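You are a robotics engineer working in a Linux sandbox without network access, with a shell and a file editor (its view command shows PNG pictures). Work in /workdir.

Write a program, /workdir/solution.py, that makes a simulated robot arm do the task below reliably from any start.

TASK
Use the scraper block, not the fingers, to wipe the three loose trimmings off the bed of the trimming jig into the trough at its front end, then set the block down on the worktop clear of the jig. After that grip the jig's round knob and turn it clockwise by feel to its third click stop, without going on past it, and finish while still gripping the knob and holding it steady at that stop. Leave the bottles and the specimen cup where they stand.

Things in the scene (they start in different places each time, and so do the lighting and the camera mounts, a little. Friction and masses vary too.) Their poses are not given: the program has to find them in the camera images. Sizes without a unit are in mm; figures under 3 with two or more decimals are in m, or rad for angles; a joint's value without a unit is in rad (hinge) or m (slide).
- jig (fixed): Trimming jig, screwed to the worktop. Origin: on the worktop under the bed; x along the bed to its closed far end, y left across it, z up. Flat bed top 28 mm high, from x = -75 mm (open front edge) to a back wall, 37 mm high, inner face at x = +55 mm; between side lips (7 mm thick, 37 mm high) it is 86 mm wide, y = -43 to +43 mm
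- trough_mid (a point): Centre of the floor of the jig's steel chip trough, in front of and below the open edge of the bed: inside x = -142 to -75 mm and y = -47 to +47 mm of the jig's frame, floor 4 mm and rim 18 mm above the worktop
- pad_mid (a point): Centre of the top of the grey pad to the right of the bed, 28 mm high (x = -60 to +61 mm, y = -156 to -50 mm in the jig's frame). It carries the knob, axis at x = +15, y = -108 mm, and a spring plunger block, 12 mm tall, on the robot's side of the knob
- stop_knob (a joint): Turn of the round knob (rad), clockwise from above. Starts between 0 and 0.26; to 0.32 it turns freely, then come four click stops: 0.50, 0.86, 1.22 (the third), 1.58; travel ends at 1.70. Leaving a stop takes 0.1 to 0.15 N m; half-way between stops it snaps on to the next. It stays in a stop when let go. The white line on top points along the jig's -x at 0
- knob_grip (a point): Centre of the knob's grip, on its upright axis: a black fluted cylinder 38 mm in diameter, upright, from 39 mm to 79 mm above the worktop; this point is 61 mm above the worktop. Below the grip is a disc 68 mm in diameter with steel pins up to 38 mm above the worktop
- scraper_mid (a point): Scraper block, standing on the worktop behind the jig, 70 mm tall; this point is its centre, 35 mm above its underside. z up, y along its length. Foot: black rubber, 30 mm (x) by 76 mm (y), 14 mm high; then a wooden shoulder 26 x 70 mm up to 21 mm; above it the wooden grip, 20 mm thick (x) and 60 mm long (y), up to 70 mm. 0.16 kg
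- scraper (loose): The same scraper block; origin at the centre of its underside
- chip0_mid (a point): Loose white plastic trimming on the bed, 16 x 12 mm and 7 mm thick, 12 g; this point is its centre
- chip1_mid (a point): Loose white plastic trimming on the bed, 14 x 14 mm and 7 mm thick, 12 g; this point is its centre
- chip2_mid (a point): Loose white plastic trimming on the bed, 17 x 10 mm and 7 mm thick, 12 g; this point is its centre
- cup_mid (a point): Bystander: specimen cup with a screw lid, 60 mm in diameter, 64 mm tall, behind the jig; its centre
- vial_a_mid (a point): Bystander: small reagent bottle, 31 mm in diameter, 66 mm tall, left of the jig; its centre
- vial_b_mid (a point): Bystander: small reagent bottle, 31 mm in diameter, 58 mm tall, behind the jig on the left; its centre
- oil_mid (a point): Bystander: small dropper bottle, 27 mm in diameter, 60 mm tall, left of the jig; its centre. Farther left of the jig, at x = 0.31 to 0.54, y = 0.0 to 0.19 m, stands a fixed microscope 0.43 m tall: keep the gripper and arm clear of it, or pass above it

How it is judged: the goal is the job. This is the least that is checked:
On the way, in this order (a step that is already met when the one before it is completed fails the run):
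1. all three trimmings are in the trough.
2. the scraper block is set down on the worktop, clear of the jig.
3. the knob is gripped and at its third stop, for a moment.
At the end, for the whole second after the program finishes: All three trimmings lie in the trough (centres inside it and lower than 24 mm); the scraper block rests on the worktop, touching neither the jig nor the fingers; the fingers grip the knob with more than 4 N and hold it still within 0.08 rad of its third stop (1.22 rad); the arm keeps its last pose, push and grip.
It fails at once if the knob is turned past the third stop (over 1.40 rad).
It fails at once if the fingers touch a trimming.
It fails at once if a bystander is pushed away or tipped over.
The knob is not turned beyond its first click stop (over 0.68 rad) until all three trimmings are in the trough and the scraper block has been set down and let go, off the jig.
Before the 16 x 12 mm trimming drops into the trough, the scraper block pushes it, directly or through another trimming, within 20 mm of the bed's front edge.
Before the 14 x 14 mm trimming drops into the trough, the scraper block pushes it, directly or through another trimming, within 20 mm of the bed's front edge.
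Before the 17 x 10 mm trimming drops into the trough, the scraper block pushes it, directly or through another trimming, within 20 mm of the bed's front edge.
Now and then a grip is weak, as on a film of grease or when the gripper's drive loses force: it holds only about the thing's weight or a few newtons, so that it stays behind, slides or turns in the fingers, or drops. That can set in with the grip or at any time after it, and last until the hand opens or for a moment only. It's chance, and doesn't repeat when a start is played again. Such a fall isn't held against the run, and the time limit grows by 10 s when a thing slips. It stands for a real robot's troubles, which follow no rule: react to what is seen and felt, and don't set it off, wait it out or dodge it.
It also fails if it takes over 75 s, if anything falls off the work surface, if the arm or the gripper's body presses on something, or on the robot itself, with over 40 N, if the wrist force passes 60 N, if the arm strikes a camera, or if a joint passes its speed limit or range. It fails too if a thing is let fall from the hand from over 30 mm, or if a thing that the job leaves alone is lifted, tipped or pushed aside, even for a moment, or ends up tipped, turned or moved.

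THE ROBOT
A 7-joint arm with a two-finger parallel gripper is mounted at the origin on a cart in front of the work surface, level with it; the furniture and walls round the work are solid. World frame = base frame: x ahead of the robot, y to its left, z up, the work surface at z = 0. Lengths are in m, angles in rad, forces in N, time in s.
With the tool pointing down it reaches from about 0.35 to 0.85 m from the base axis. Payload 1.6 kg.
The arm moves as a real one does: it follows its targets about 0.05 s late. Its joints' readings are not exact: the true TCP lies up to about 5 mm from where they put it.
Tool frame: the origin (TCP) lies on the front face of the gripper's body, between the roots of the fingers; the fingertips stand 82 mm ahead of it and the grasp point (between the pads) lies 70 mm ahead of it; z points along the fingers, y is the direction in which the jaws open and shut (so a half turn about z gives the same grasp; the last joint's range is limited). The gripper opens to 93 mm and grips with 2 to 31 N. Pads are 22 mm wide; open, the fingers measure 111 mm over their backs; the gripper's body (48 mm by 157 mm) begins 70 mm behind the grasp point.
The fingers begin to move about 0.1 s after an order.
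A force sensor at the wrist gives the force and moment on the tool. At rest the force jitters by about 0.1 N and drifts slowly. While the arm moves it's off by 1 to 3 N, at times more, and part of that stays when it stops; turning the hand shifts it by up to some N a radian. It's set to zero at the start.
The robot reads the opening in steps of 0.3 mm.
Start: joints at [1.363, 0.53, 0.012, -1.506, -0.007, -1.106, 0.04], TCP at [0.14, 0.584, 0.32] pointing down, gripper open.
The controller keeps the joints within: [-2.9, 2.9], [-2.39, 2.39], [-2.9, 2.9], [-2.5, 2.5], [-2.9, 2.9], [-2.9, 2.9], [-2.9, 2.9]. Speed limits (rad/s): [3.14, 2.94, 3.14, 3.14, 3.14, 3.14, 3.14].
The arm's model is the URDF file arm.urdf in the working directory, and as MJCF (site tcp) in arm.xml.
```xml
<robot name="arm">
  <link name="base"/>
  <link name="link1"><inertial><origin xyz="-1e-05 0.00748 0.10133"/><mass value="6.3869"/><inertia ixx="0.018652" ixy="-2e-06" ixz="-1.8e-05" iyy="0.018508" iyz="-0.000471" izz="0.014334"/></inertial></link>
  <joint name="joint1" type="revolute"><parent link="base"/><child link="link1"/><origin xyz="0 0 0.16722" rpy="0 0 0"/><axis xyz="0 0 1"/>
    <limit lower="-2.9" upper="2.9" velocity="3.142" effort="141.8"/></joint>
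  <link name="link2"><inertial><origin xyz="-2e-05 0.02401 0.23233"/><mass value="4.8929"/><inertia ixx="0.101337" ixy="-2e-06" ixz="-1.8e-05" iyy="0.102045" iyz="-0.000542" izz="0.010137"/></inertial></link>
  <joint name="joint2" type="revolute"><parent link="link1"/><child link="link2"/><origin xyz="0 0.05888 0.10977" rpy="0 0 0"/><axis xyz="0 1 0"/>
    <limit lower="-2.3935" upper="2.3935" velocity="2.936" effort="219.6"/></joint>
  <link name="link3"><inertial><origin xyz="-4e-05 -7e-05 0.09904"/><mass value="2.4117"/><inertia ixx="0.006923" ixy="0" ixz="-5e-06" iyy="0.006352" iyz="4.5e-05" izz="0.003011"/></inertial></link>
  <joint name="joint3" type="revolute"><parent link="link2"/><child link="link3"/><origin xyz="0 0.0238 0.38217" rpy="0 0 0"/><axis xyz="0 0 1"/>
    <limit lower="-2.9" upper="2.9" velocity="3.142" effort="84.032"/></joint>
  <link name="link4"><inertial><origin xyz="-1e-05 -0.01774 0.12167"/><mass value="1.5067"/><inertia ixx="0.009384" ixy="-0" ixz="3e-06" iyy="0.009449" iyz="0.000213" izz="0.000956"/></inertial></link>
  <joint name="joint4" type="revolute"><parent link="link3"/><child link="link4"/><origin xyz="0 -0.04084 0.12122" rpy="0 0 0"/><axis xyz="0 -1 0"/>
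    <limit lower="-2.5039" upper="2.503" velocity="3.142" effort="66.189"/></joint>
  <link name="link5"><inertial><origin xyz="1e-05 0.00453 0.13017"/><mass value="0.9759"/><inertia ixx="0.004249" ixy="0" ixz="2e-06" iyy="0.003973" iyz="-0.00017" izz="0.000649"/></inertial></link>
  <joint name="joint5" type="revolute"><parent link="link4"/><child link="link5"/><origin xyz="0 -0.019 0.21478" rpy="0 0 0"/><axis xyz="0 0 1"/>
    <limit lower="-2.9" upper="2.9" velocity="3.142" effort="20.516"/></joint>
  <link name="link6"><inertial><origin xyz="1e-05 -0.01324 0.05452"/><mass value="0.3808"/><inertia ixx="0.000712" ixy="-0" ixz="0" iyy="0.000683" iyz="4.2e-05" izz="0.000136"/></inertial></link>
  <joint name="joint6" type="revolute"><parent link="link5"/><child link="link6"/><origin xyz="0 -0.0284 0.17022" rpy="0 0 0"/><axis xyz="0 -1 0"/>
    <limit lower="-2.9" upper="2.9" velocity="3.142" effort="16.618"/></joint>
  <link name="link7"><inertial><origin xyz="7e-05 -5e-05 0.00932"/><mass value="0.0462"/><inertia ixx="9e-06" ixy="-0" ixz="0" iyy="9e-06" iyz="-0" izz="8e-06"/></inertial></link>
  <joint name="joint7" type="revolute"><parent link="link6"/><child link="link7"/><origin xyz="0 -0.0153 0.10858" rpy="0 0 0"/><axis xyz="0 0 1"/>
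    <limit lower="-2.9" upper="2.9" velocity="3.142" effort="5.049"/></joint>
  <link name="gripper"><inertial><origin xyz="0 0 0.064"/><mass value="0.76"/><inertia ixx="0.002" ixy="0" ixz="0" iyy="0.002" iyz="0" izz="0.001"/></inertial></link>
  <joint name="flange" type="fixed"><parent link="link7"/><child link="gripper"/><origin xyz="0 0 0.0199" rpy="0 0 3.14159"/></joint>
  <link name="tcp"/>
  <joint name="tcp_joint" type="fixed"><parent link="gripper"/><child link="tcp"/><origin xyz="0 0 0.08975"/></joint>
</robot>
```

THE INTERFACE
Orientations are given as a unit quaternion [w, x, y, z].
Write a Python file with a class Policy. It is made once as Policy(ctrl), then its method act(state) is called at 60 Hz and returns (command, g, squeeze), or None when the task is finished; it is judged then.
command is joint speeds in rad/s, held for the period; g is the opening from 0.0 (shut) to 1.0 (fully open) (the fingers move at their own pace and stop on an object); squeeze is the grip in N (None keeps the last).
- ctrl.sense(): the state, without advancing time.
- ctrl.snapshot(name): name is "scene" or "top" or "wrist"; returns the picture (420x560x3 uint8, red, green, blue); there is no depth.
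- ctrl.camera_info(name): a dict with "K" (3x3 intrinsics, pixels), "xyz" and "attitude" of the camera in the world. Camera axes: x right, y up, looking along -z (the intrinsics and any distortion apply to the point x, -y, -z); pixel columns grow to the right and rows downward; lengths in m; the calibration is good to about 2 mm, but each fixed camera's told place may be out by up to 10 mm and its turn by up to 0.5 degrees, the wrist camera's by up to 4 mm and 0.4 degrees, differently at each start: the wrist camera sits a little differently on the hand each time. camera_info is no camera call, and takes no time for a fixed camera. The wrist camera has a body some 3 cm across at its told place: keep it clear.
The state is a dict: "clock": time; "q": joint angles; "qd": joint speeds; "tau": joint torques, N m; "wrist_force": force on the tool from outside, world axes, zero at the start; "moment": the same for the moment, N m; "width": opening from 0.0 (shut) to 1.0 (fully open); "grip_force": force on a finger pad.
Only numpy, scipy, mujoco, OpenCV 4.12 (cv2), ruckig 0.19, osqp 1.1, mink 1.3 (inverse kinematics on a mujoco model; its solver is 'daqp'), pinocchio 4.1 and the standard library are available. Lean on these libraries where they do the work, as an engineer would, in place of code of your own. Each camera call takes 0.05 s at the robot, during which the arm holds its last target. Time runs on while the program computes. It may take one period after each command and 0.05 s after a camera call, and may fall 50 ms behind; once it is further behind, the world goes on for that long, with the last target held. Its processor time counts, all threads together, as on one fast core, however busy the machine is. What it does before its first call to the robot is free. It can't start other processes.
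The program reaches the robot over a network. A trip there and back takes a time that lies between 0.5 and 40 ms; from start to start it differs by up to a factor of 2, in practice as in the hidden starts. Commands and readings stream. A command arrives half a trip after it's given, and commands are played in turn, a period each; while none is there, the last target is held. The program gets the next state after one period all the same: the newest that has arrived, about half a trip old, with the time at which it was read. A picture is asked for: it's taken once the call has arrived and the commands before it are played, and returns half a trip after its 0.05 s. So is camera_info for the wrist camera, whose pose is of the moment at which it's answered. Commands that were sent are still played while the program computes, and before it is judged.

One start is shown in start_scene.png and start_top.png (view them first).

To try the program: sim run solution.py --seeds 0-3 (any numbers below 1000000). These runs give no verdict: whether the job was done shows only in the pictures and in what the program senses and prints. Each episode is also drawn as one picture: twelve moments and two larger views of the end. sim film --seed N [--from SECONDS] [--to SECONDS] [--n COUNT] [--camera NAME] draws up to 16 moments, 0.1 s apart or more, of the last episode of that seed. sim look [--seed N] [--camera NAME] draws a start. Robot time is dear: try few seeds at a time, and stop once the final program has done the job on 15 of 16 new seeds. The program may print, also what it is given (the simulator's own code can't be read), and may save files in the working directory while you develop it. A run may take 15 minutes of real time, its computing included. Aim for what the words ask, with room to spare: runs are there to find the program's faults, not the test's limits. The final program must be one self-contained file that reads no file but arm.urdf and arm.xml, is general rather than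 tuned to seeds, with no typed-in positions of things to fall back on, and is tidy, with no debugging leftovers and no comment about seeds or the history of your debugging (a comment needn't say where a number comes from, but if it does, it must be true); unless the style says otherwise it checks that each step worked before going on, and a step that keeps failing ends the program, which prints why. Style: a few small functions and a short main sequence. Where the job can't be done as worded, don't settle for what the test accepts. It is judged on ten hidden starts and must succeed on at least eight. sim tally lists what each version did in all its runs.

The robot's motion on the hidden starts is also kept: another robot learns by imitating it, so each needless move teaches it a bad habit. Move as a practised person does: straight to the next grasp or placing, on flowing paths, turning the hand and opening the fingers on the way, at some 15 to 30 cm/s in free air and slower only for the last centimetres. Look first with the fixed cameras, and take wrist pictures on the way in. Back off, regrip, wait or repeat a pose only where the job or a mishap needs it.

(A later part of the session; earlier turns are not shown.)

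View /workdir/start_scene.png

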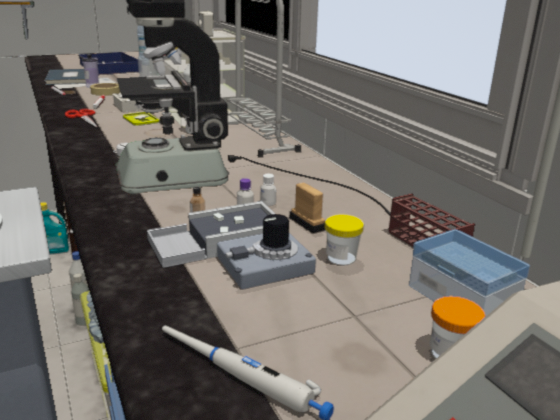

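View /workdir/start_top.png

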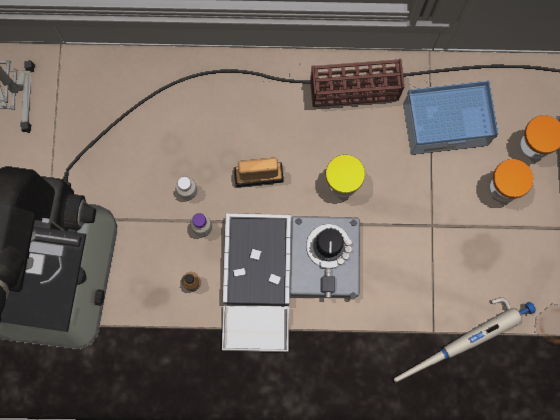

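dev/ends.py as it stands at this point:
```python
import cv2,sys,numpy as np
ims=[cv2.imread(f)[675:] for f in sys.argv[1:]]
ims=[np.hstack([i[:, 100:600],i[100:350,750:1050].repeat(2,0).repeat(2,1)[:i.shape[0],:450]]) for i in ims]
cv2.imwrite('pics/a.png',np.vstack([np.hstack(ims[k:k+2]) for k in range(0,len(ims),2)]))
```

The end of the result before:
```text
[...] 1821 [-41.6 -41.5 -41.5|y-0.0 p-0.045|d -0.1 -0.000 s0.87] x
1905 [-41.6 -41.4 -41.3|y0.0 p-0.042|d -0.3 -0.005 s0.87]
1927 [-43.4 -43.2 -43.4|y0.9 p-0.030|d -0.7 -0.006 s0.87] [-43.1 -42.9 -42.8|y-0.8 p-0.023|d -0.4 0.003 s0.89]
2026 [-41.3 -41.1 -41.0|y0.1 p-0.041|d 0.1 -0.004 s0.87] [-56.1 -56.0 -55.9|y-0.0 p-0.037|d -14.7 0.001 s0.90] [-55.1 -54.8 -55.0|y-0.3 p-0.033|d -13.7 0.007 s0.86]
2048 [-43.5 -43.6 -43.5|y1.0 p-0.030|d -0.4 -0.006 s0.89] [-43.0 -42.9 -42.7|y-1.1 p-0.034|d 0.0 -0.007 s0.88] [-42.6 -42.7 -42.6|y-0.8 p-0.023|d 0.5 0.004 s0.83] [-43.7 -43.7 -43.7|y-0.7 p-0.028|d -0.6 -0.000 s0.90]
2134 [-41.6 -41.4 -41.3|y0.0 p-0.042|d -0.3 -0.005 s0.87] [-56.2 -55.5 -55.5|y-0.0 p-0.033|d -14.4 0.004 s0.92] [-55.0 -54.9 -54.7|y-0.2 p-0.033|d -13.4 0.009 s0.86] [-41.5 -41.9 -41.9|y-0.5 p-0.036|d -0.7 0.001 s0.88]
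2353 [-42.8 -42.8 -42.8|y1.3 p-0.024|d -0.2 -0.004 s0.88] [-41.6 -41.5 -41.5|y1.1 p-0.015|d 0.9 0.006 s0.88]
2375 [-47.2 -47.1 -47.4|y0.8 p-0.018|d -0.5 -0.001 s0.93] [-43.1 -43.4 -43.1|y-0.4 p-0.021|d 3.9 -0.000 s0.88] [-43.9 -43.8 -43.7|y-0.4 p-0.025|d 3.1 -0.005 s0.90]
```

```bash
cd /workdir; awk 'length>120' solution.py; sim run solution.py --seeds 200-207 | grep -v -e drawn -e printed; python3 dev/ends.py pics/film_*_20[0-7].png
```

View /workdir/pics/a.png

```text
seed 200: ran (17.94 s, 0.07 s of it while the program computed)
  peaks (forces smoothed over 0.04 s; joint_speed as a share of its limit): {'wrist_N': 13.73, 'joint_speed': 0.26}
    done: the knob is held at 1.22 rad
seed 201: ran (19.73 s, 0.07 s of it while the program computed)
  peaks (forces smoothed over 0.04 s; joint_speed as a share of its limit): {'wrist_N': 11.89, 'joint_speed': 0.26}
    6.7 s: the grip faded or the block caught on something
    done: the knob is held at 1.23 rad
seed 202: ran (17.62 s, 0.07 s of it while the program computed)
  peaks (forces smoothed over 0.04 s; joint_speed as a share of its limit): {'wrist_N': 13.13, 'joint_speed': 0.26}
    done: the knob is held at 1.22 rad
seed 203: ran (18.0 s, 0.07 s of it while the program computed)
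  peaks (forces smoothed over 0.04 s; joint_speed as a share of its limit): {'wrist_N': 13.04, 'joint_speed': 0.26}
    done: the knob is held at 1.21 rad
seed 204: ran (17.64 s, 0.07 s of it while the program computed)
  peaks (forces smoothed over 0.04 s; joint_speed as a share of its limit): {'wrist_N': 6.47, 'joint_speed': 0.26}
    done: the knob is held at 1.22 rad
seed 205: ran (18.03 s, 0.07 s of it while the program computed)
  peaks (forces smoothed over 0.04 s; joint_speed as a share of its limit): {'wrist_N': 11.49, 'joint_speed': 0.26}
    done: the knob is held at 1.22 rad
seed 206: ran (18.11 s, 0.08 s of it while the program computed)
  peaks (forces smoothed over 0.04 s; joint_speed as a share of its limit): {'wrist_N': 12.03, 'joint_speed': 0.26}
    done: the knob is held at 1.22 rad
seed 207: ran (17.76 s, 0.07 s of it while the program computed)
  peaks (forces smoothed over 0.04 s; joint_speed as a share of its limit): {'wrist_N': 13.36, 'joint_speed': 0.26}
    done: the knob is held at 1.22 rad
8 run
```

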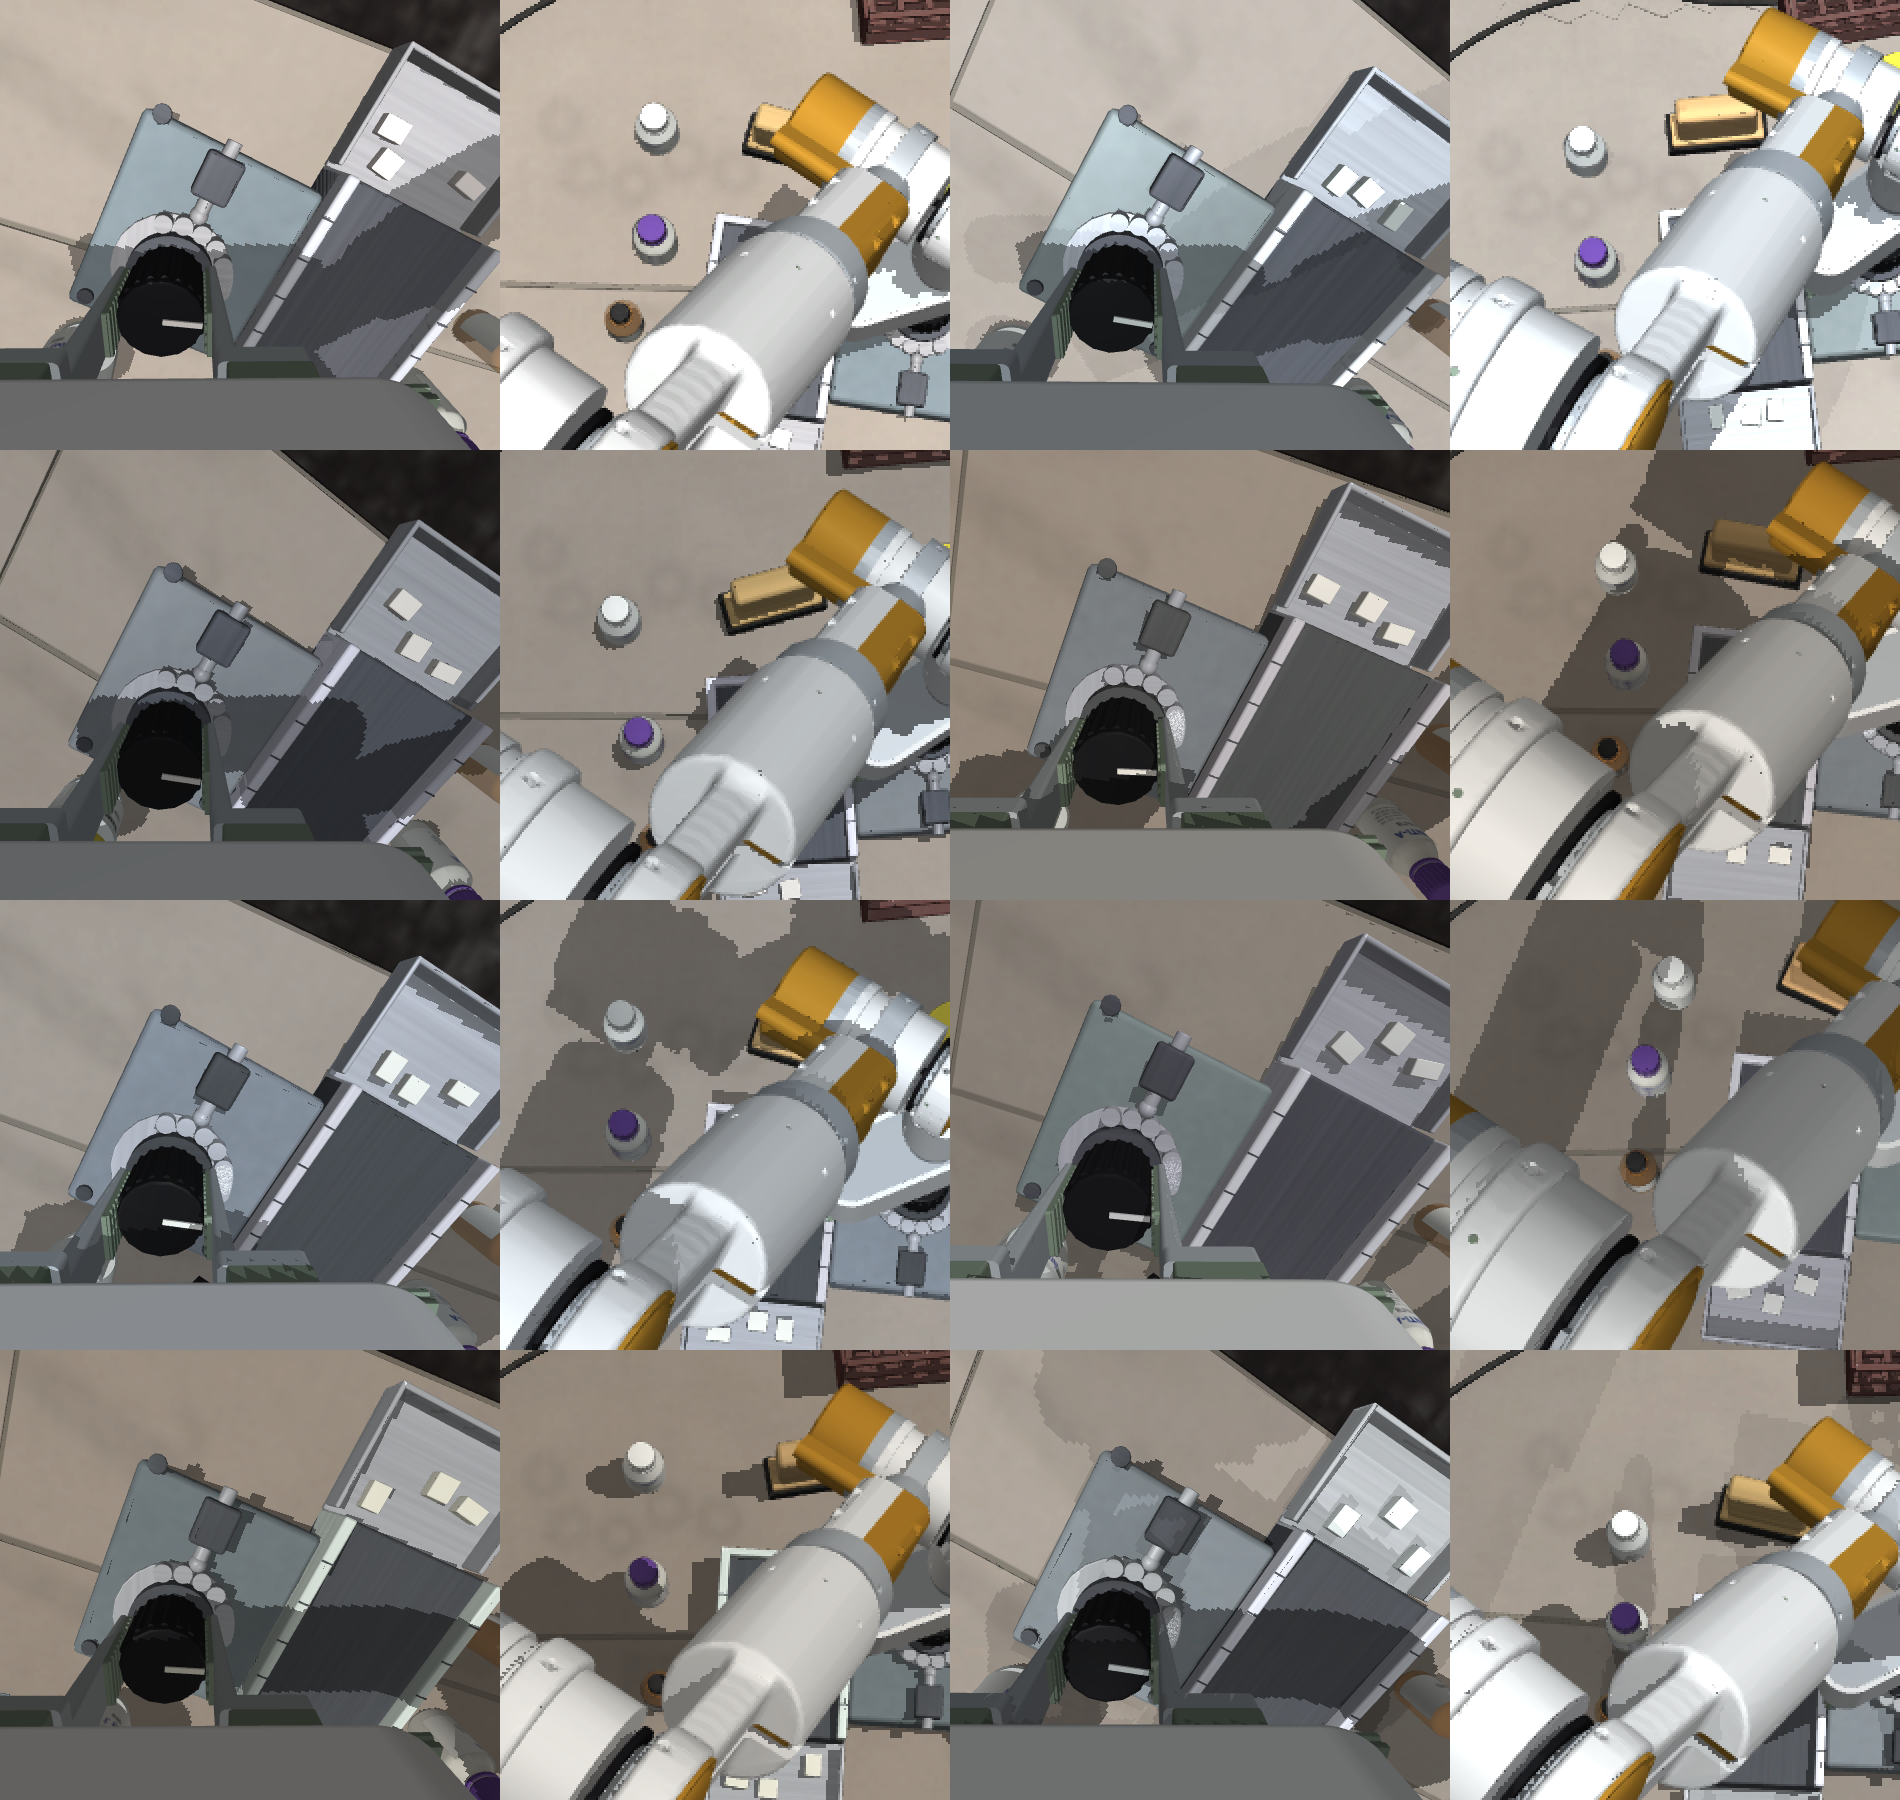

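```bash
cd /workdir; sim film --seed 201 --from 6.2 --to 9.2 --n 16 --camera wrist; cp $(ls -t pics/part_*_201.png | head -1) pics/b.png; sim run solution.py --seeds 208-215 | grep -v -e drawn -e printed; python3 dev/ends.py pics/film_*_20[89].png pics/film_*_21[0-5].png; sim tally | tail -8
```

View /workdir/pics/a.png

View /workdir/pics/b.png

```text
picture: /workdir/pics/part_5_201.png
seed 208: ran (18.32 s, 0.08 s of it while the program computed)
  peaks (forces smoothed over 0.04 s; joint_speed as a share of its limit): {'wrist_N': 11.63, 'joint_speed': 0.26}
    done: the knob is held at 1.22 rad
seed 209: ran (17.77 s, 0.07 s of it while the program computed)
  peaks (forces smoothed over 0.04 s; joint_speed as a share of its limit): {'wrist_N': 14.42, 'joint_speed': 0.26}
    done: the knob is held at 1.22 rad
seed 210: ran (17.47 s, 0.07 s of it while the program computed)
  peaks (forces smoothed over 0.04 s; joint_speed as a share of its limit): {'wrist_N': 11.97, 'joint_speed': 0.26}
    done: the knob is held at 1.21 rad
seed 211: ran (17.86 s, 0.08 s of it while the program computed)
  peaks (forces smoothed over 0.04 s; joint_speed as a share of its limit): {'wrist_N': 14.03, 'joint_speed': 0.26}
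    done: the knob is held at 1.22 rad
seed 212: ran (17.62 s, 0.07 s of it while the program computed)
  peaks (forces smoothed over 0.04 s; joint_speed as a share of its limit): {'wrist_N': 12.32, 'joint_speed': 0.26}
    done: the knob is held at 1.23 rad
seed 213: ran (18.19 s, 0.07 s of it while the program computed)
  peaks (forces smoothed over 0.04 s; joint_speed as a share of its limit): {'wrist_N': 13.44, 'joint_speed': 0.26}
    done: the knob is held at 1.22 rad
seed 214: ran (21.57 s, 0.07 s of it while the program computed)
  peaks (forces smoothed over 0.04 s; joint_speed as a share of its limit): {'wrist_N': 12.4, 'joint_speed': 0.28}
    9.7 s: the block slid or turned in the fingers
    done: the knob is held at 1.23 rad
seed 215: ran (19.62 s, 0.07 s of it while the program computed)
  peaks (forces smoothed over 0.04 s; joint_speed as a share of its limit): {'wrist_N': 6.94, 'joint_speed': 0.26}
    6.6 s: the grip faded or the block caught on something
    done: the knob is held at 1.22 rad
8 run
version 7, dev/p.py: 1 runs, on seeds 30; peak wrist force 27 N, highest fall 25 mm, largest shift of a thing to be left alone 0 mm
version 8, dev/p.py: 1 runs, on seeds 34; peak wrist force 32 N, highest fall 3 mm, largest shift of a thing to be left alone 0 mm
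version 9, dev/p.py: 1 runs, on seeds 30; peak wrist force 9 N, highest fall 21 mm, largest shift of a thing to be left alone 0 mm
version 10, dev/p.py: 1 runs, on seeds 34; peak wrist force 27 N, highest fall 6 mm, largest shift of a thing to be left alone 0 mm
version 11, dev/p.py: 1 runs, on seeds 30; peak wrist force 15 N, highest fall 25 mm, largest shift of a thing to be left alone 0 mm
version 12, solution.py: 8 runs, on seeds 100-107; peak wrist force 31 N, highest fall 8 mm, largest shift of a thing to be left alone 0 mm
version 13, dev/p.py: 2 runs, on seeds 103,106; peak wrist force 20 N, highest fall 10 mm, largest shift of a thing to be left alone 0 mm
version 14, solution.py as it stands: 16 runs, on seeds 200-215; peak wrist force 14 N, highest fall 10 mm, largest shift of a thing to be left alone 0 mm
```

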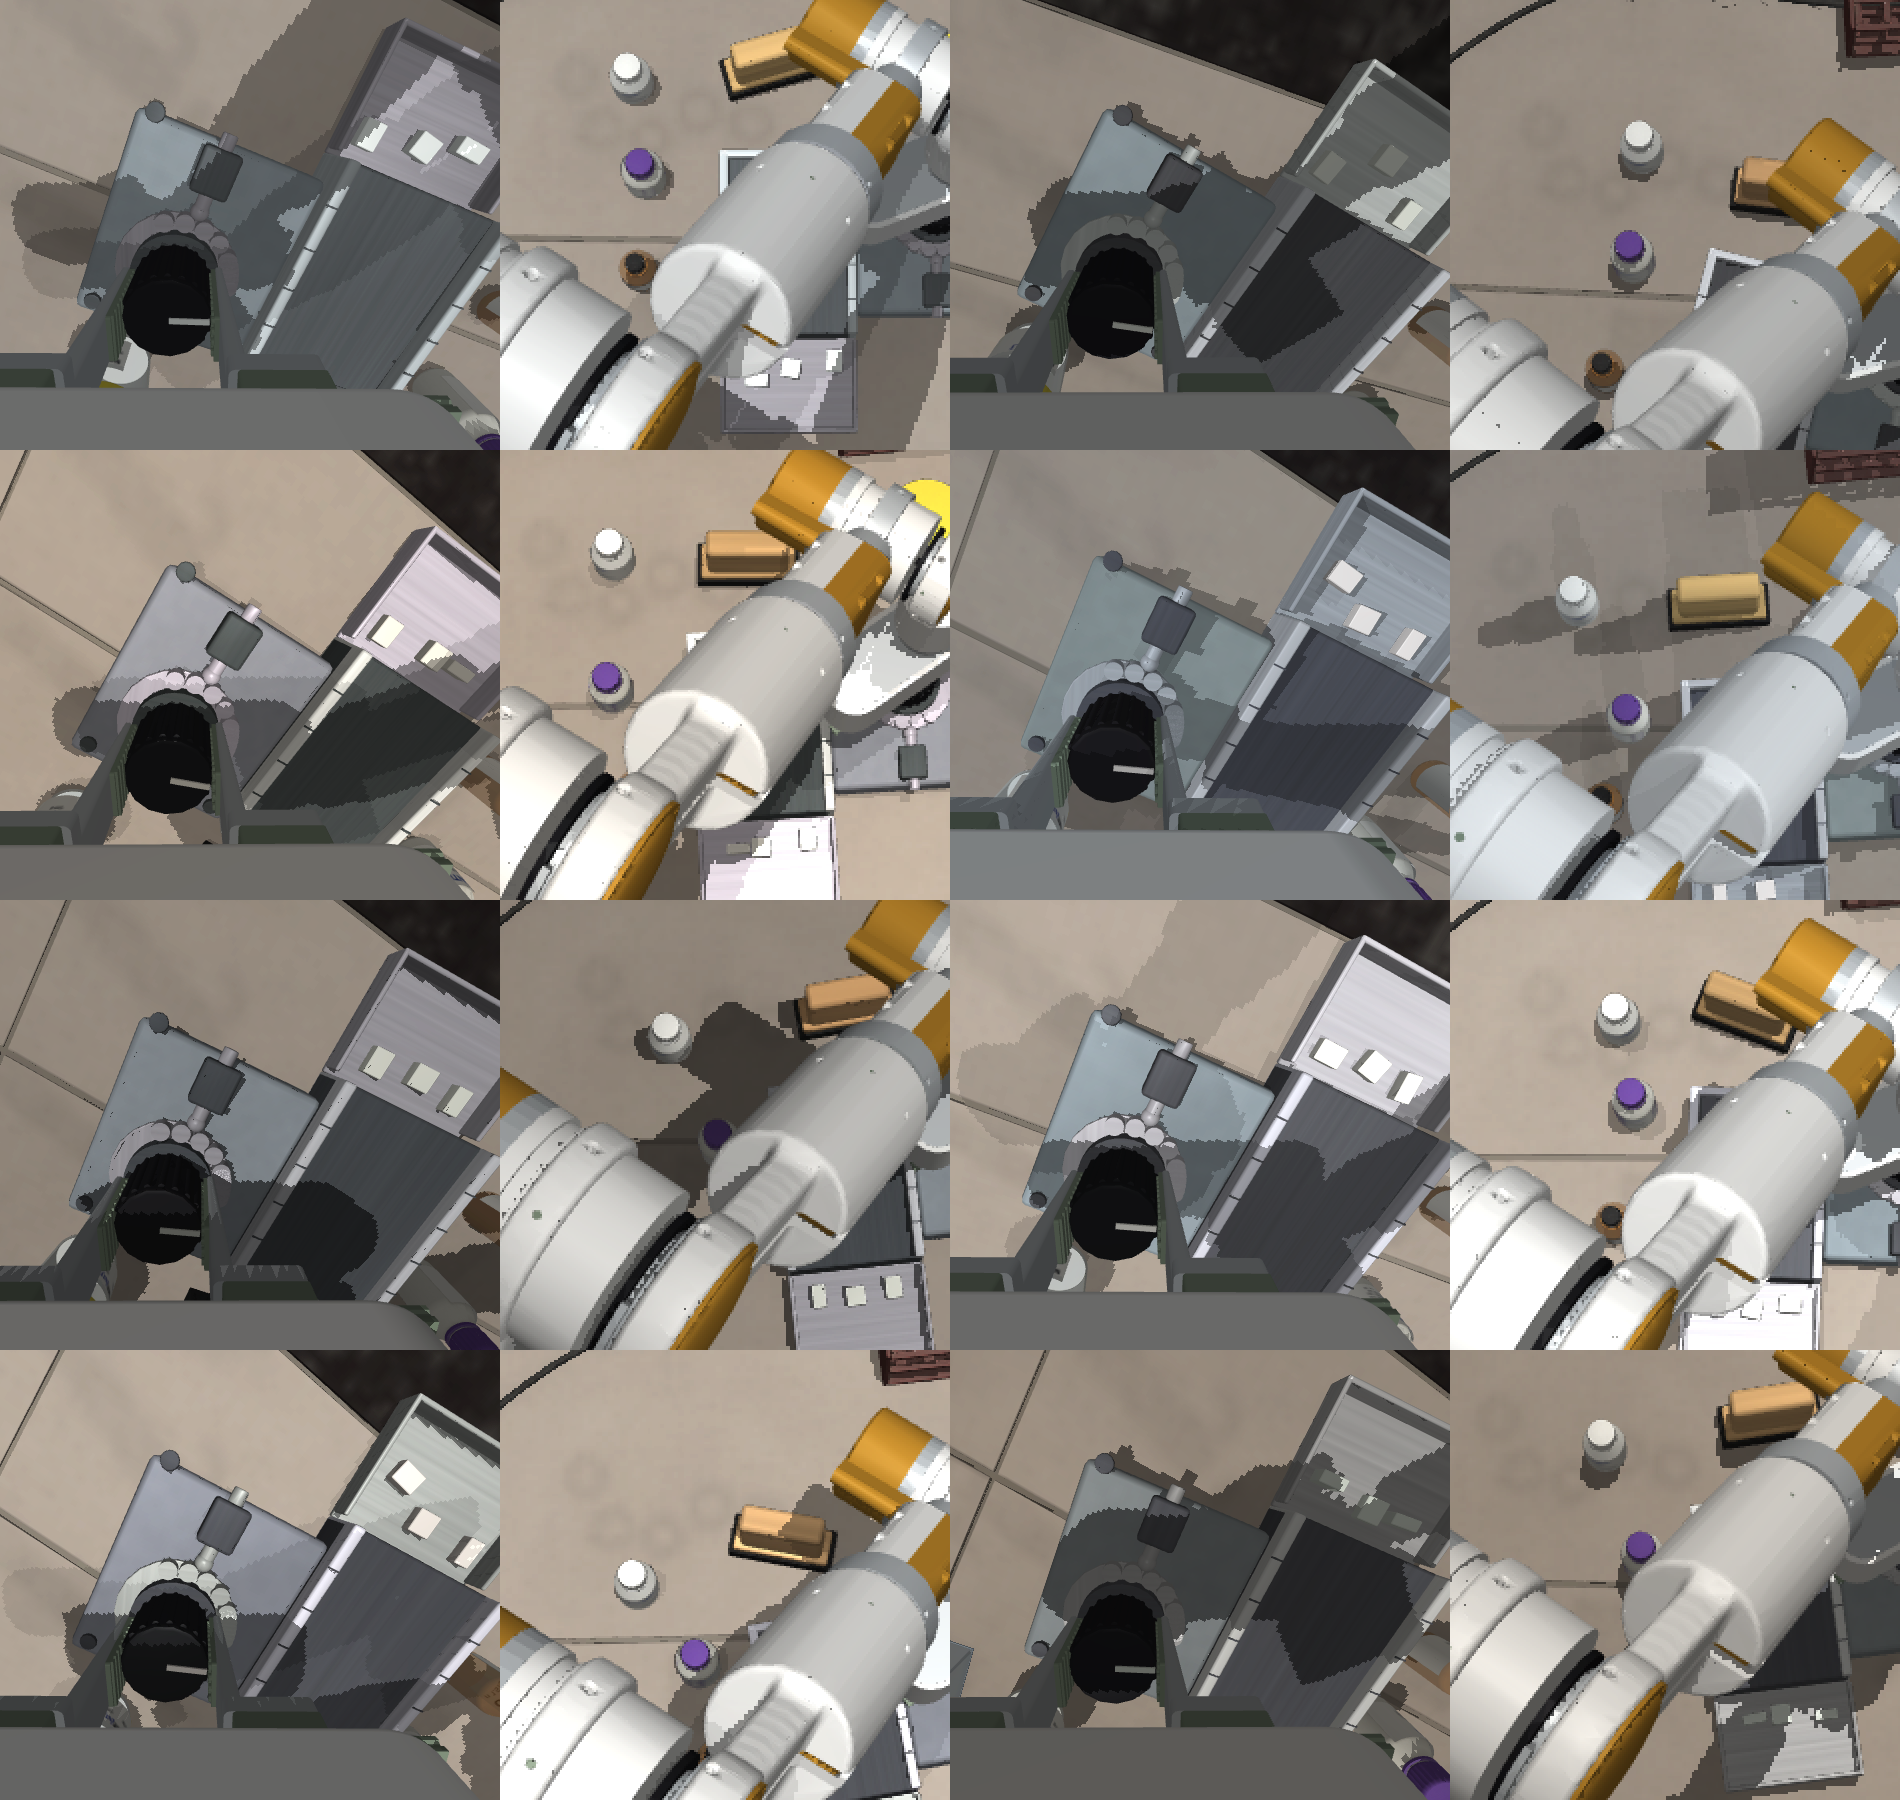

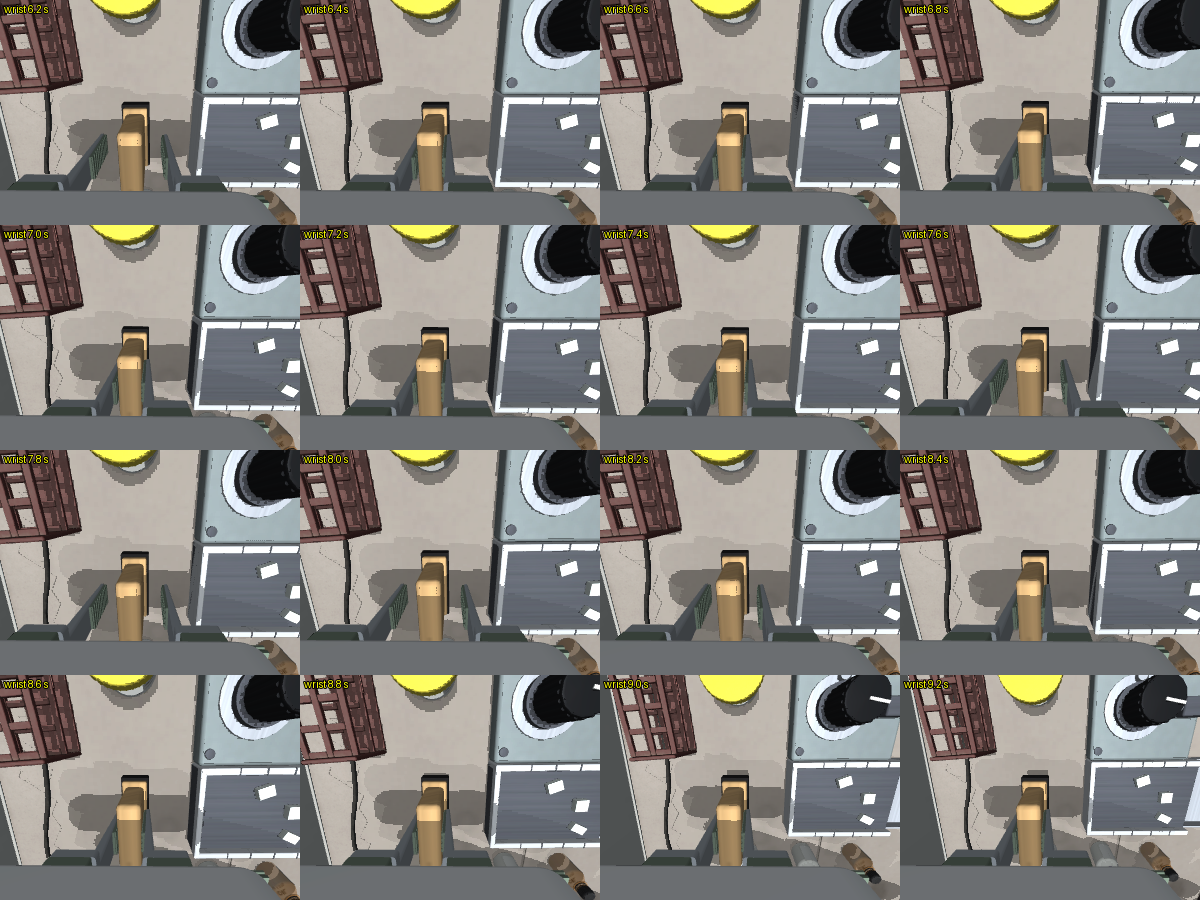

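```bash
cd /workdir; sim film --seed 214 --from 7.2 --to 10.5 --n 12 --camera wrist; sim film --seed 215 --from 6.3 --to 7.4 --n 12 --camera wrist; python3 - <<'E'
import cv2,glob,numpy as np
cv2.imwrite('pics/b.png',np.vstack([cv2.imread(sorted(glob.glob(f'pics/part_*_{s}.png'))[-1]) for s in(214,215)]))
E
sim tally | head -7; wc -l solution.py; grep -n -i -e seed -e debug solution.py
```

View /workdir/pics/b.png

```text
picture: /workdir/pics/part_6_214.png
picture: /workdir/pics/part_7_215.png
versions 1-2: 6 runs
version 3, dev/p.py: 2 runs, on seeds 20-21; peak wrist force 24 N, highest fall 6 mm, largest shift of a thing to be left alone 0 mm
version 4, dev/p.py: 4 runs, on seeds 30-33; peak wrist force 25 N, highest fall 8 mm, largest shift of a thing to be left alone 0 mm
version 5, dev/p.py: 1 runs, on seeds 32; peak wrist force 24 N, highest fall 7 mm, largest shift of a thing to be left alone 0 mm
version 6, dev/p.py: 1 runs, on seeds 30; peak wrist force 2 N, highest fall 31 mm, largest shift of a thing to be left alone 0 mm
version 7, dev/p.py: 1 runs, on seeds 30; peak wrist force 27 N, highest fall 25 mm, largest shift of a thing to be left alone 0 mm
version 8, dev/p.py: 1 runs, on seeds 34; peak wrist force 32 N, highest fall 3 mm, largest shift of a thing to be left alone 0 mm
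578 solution.py
```

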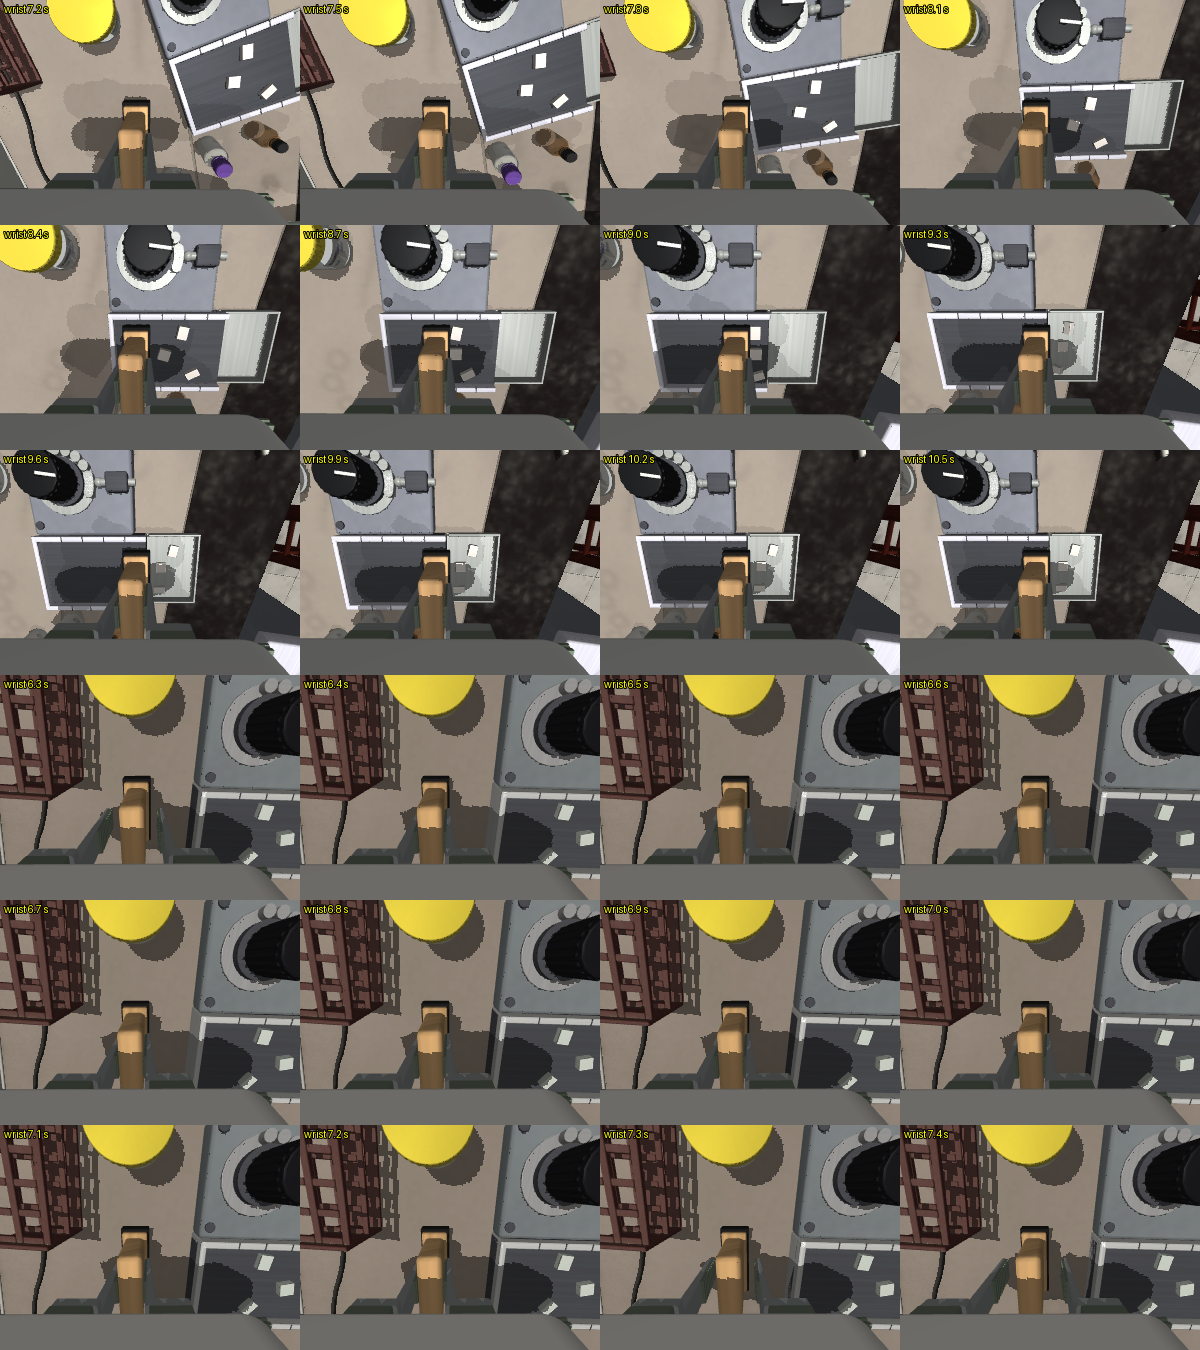

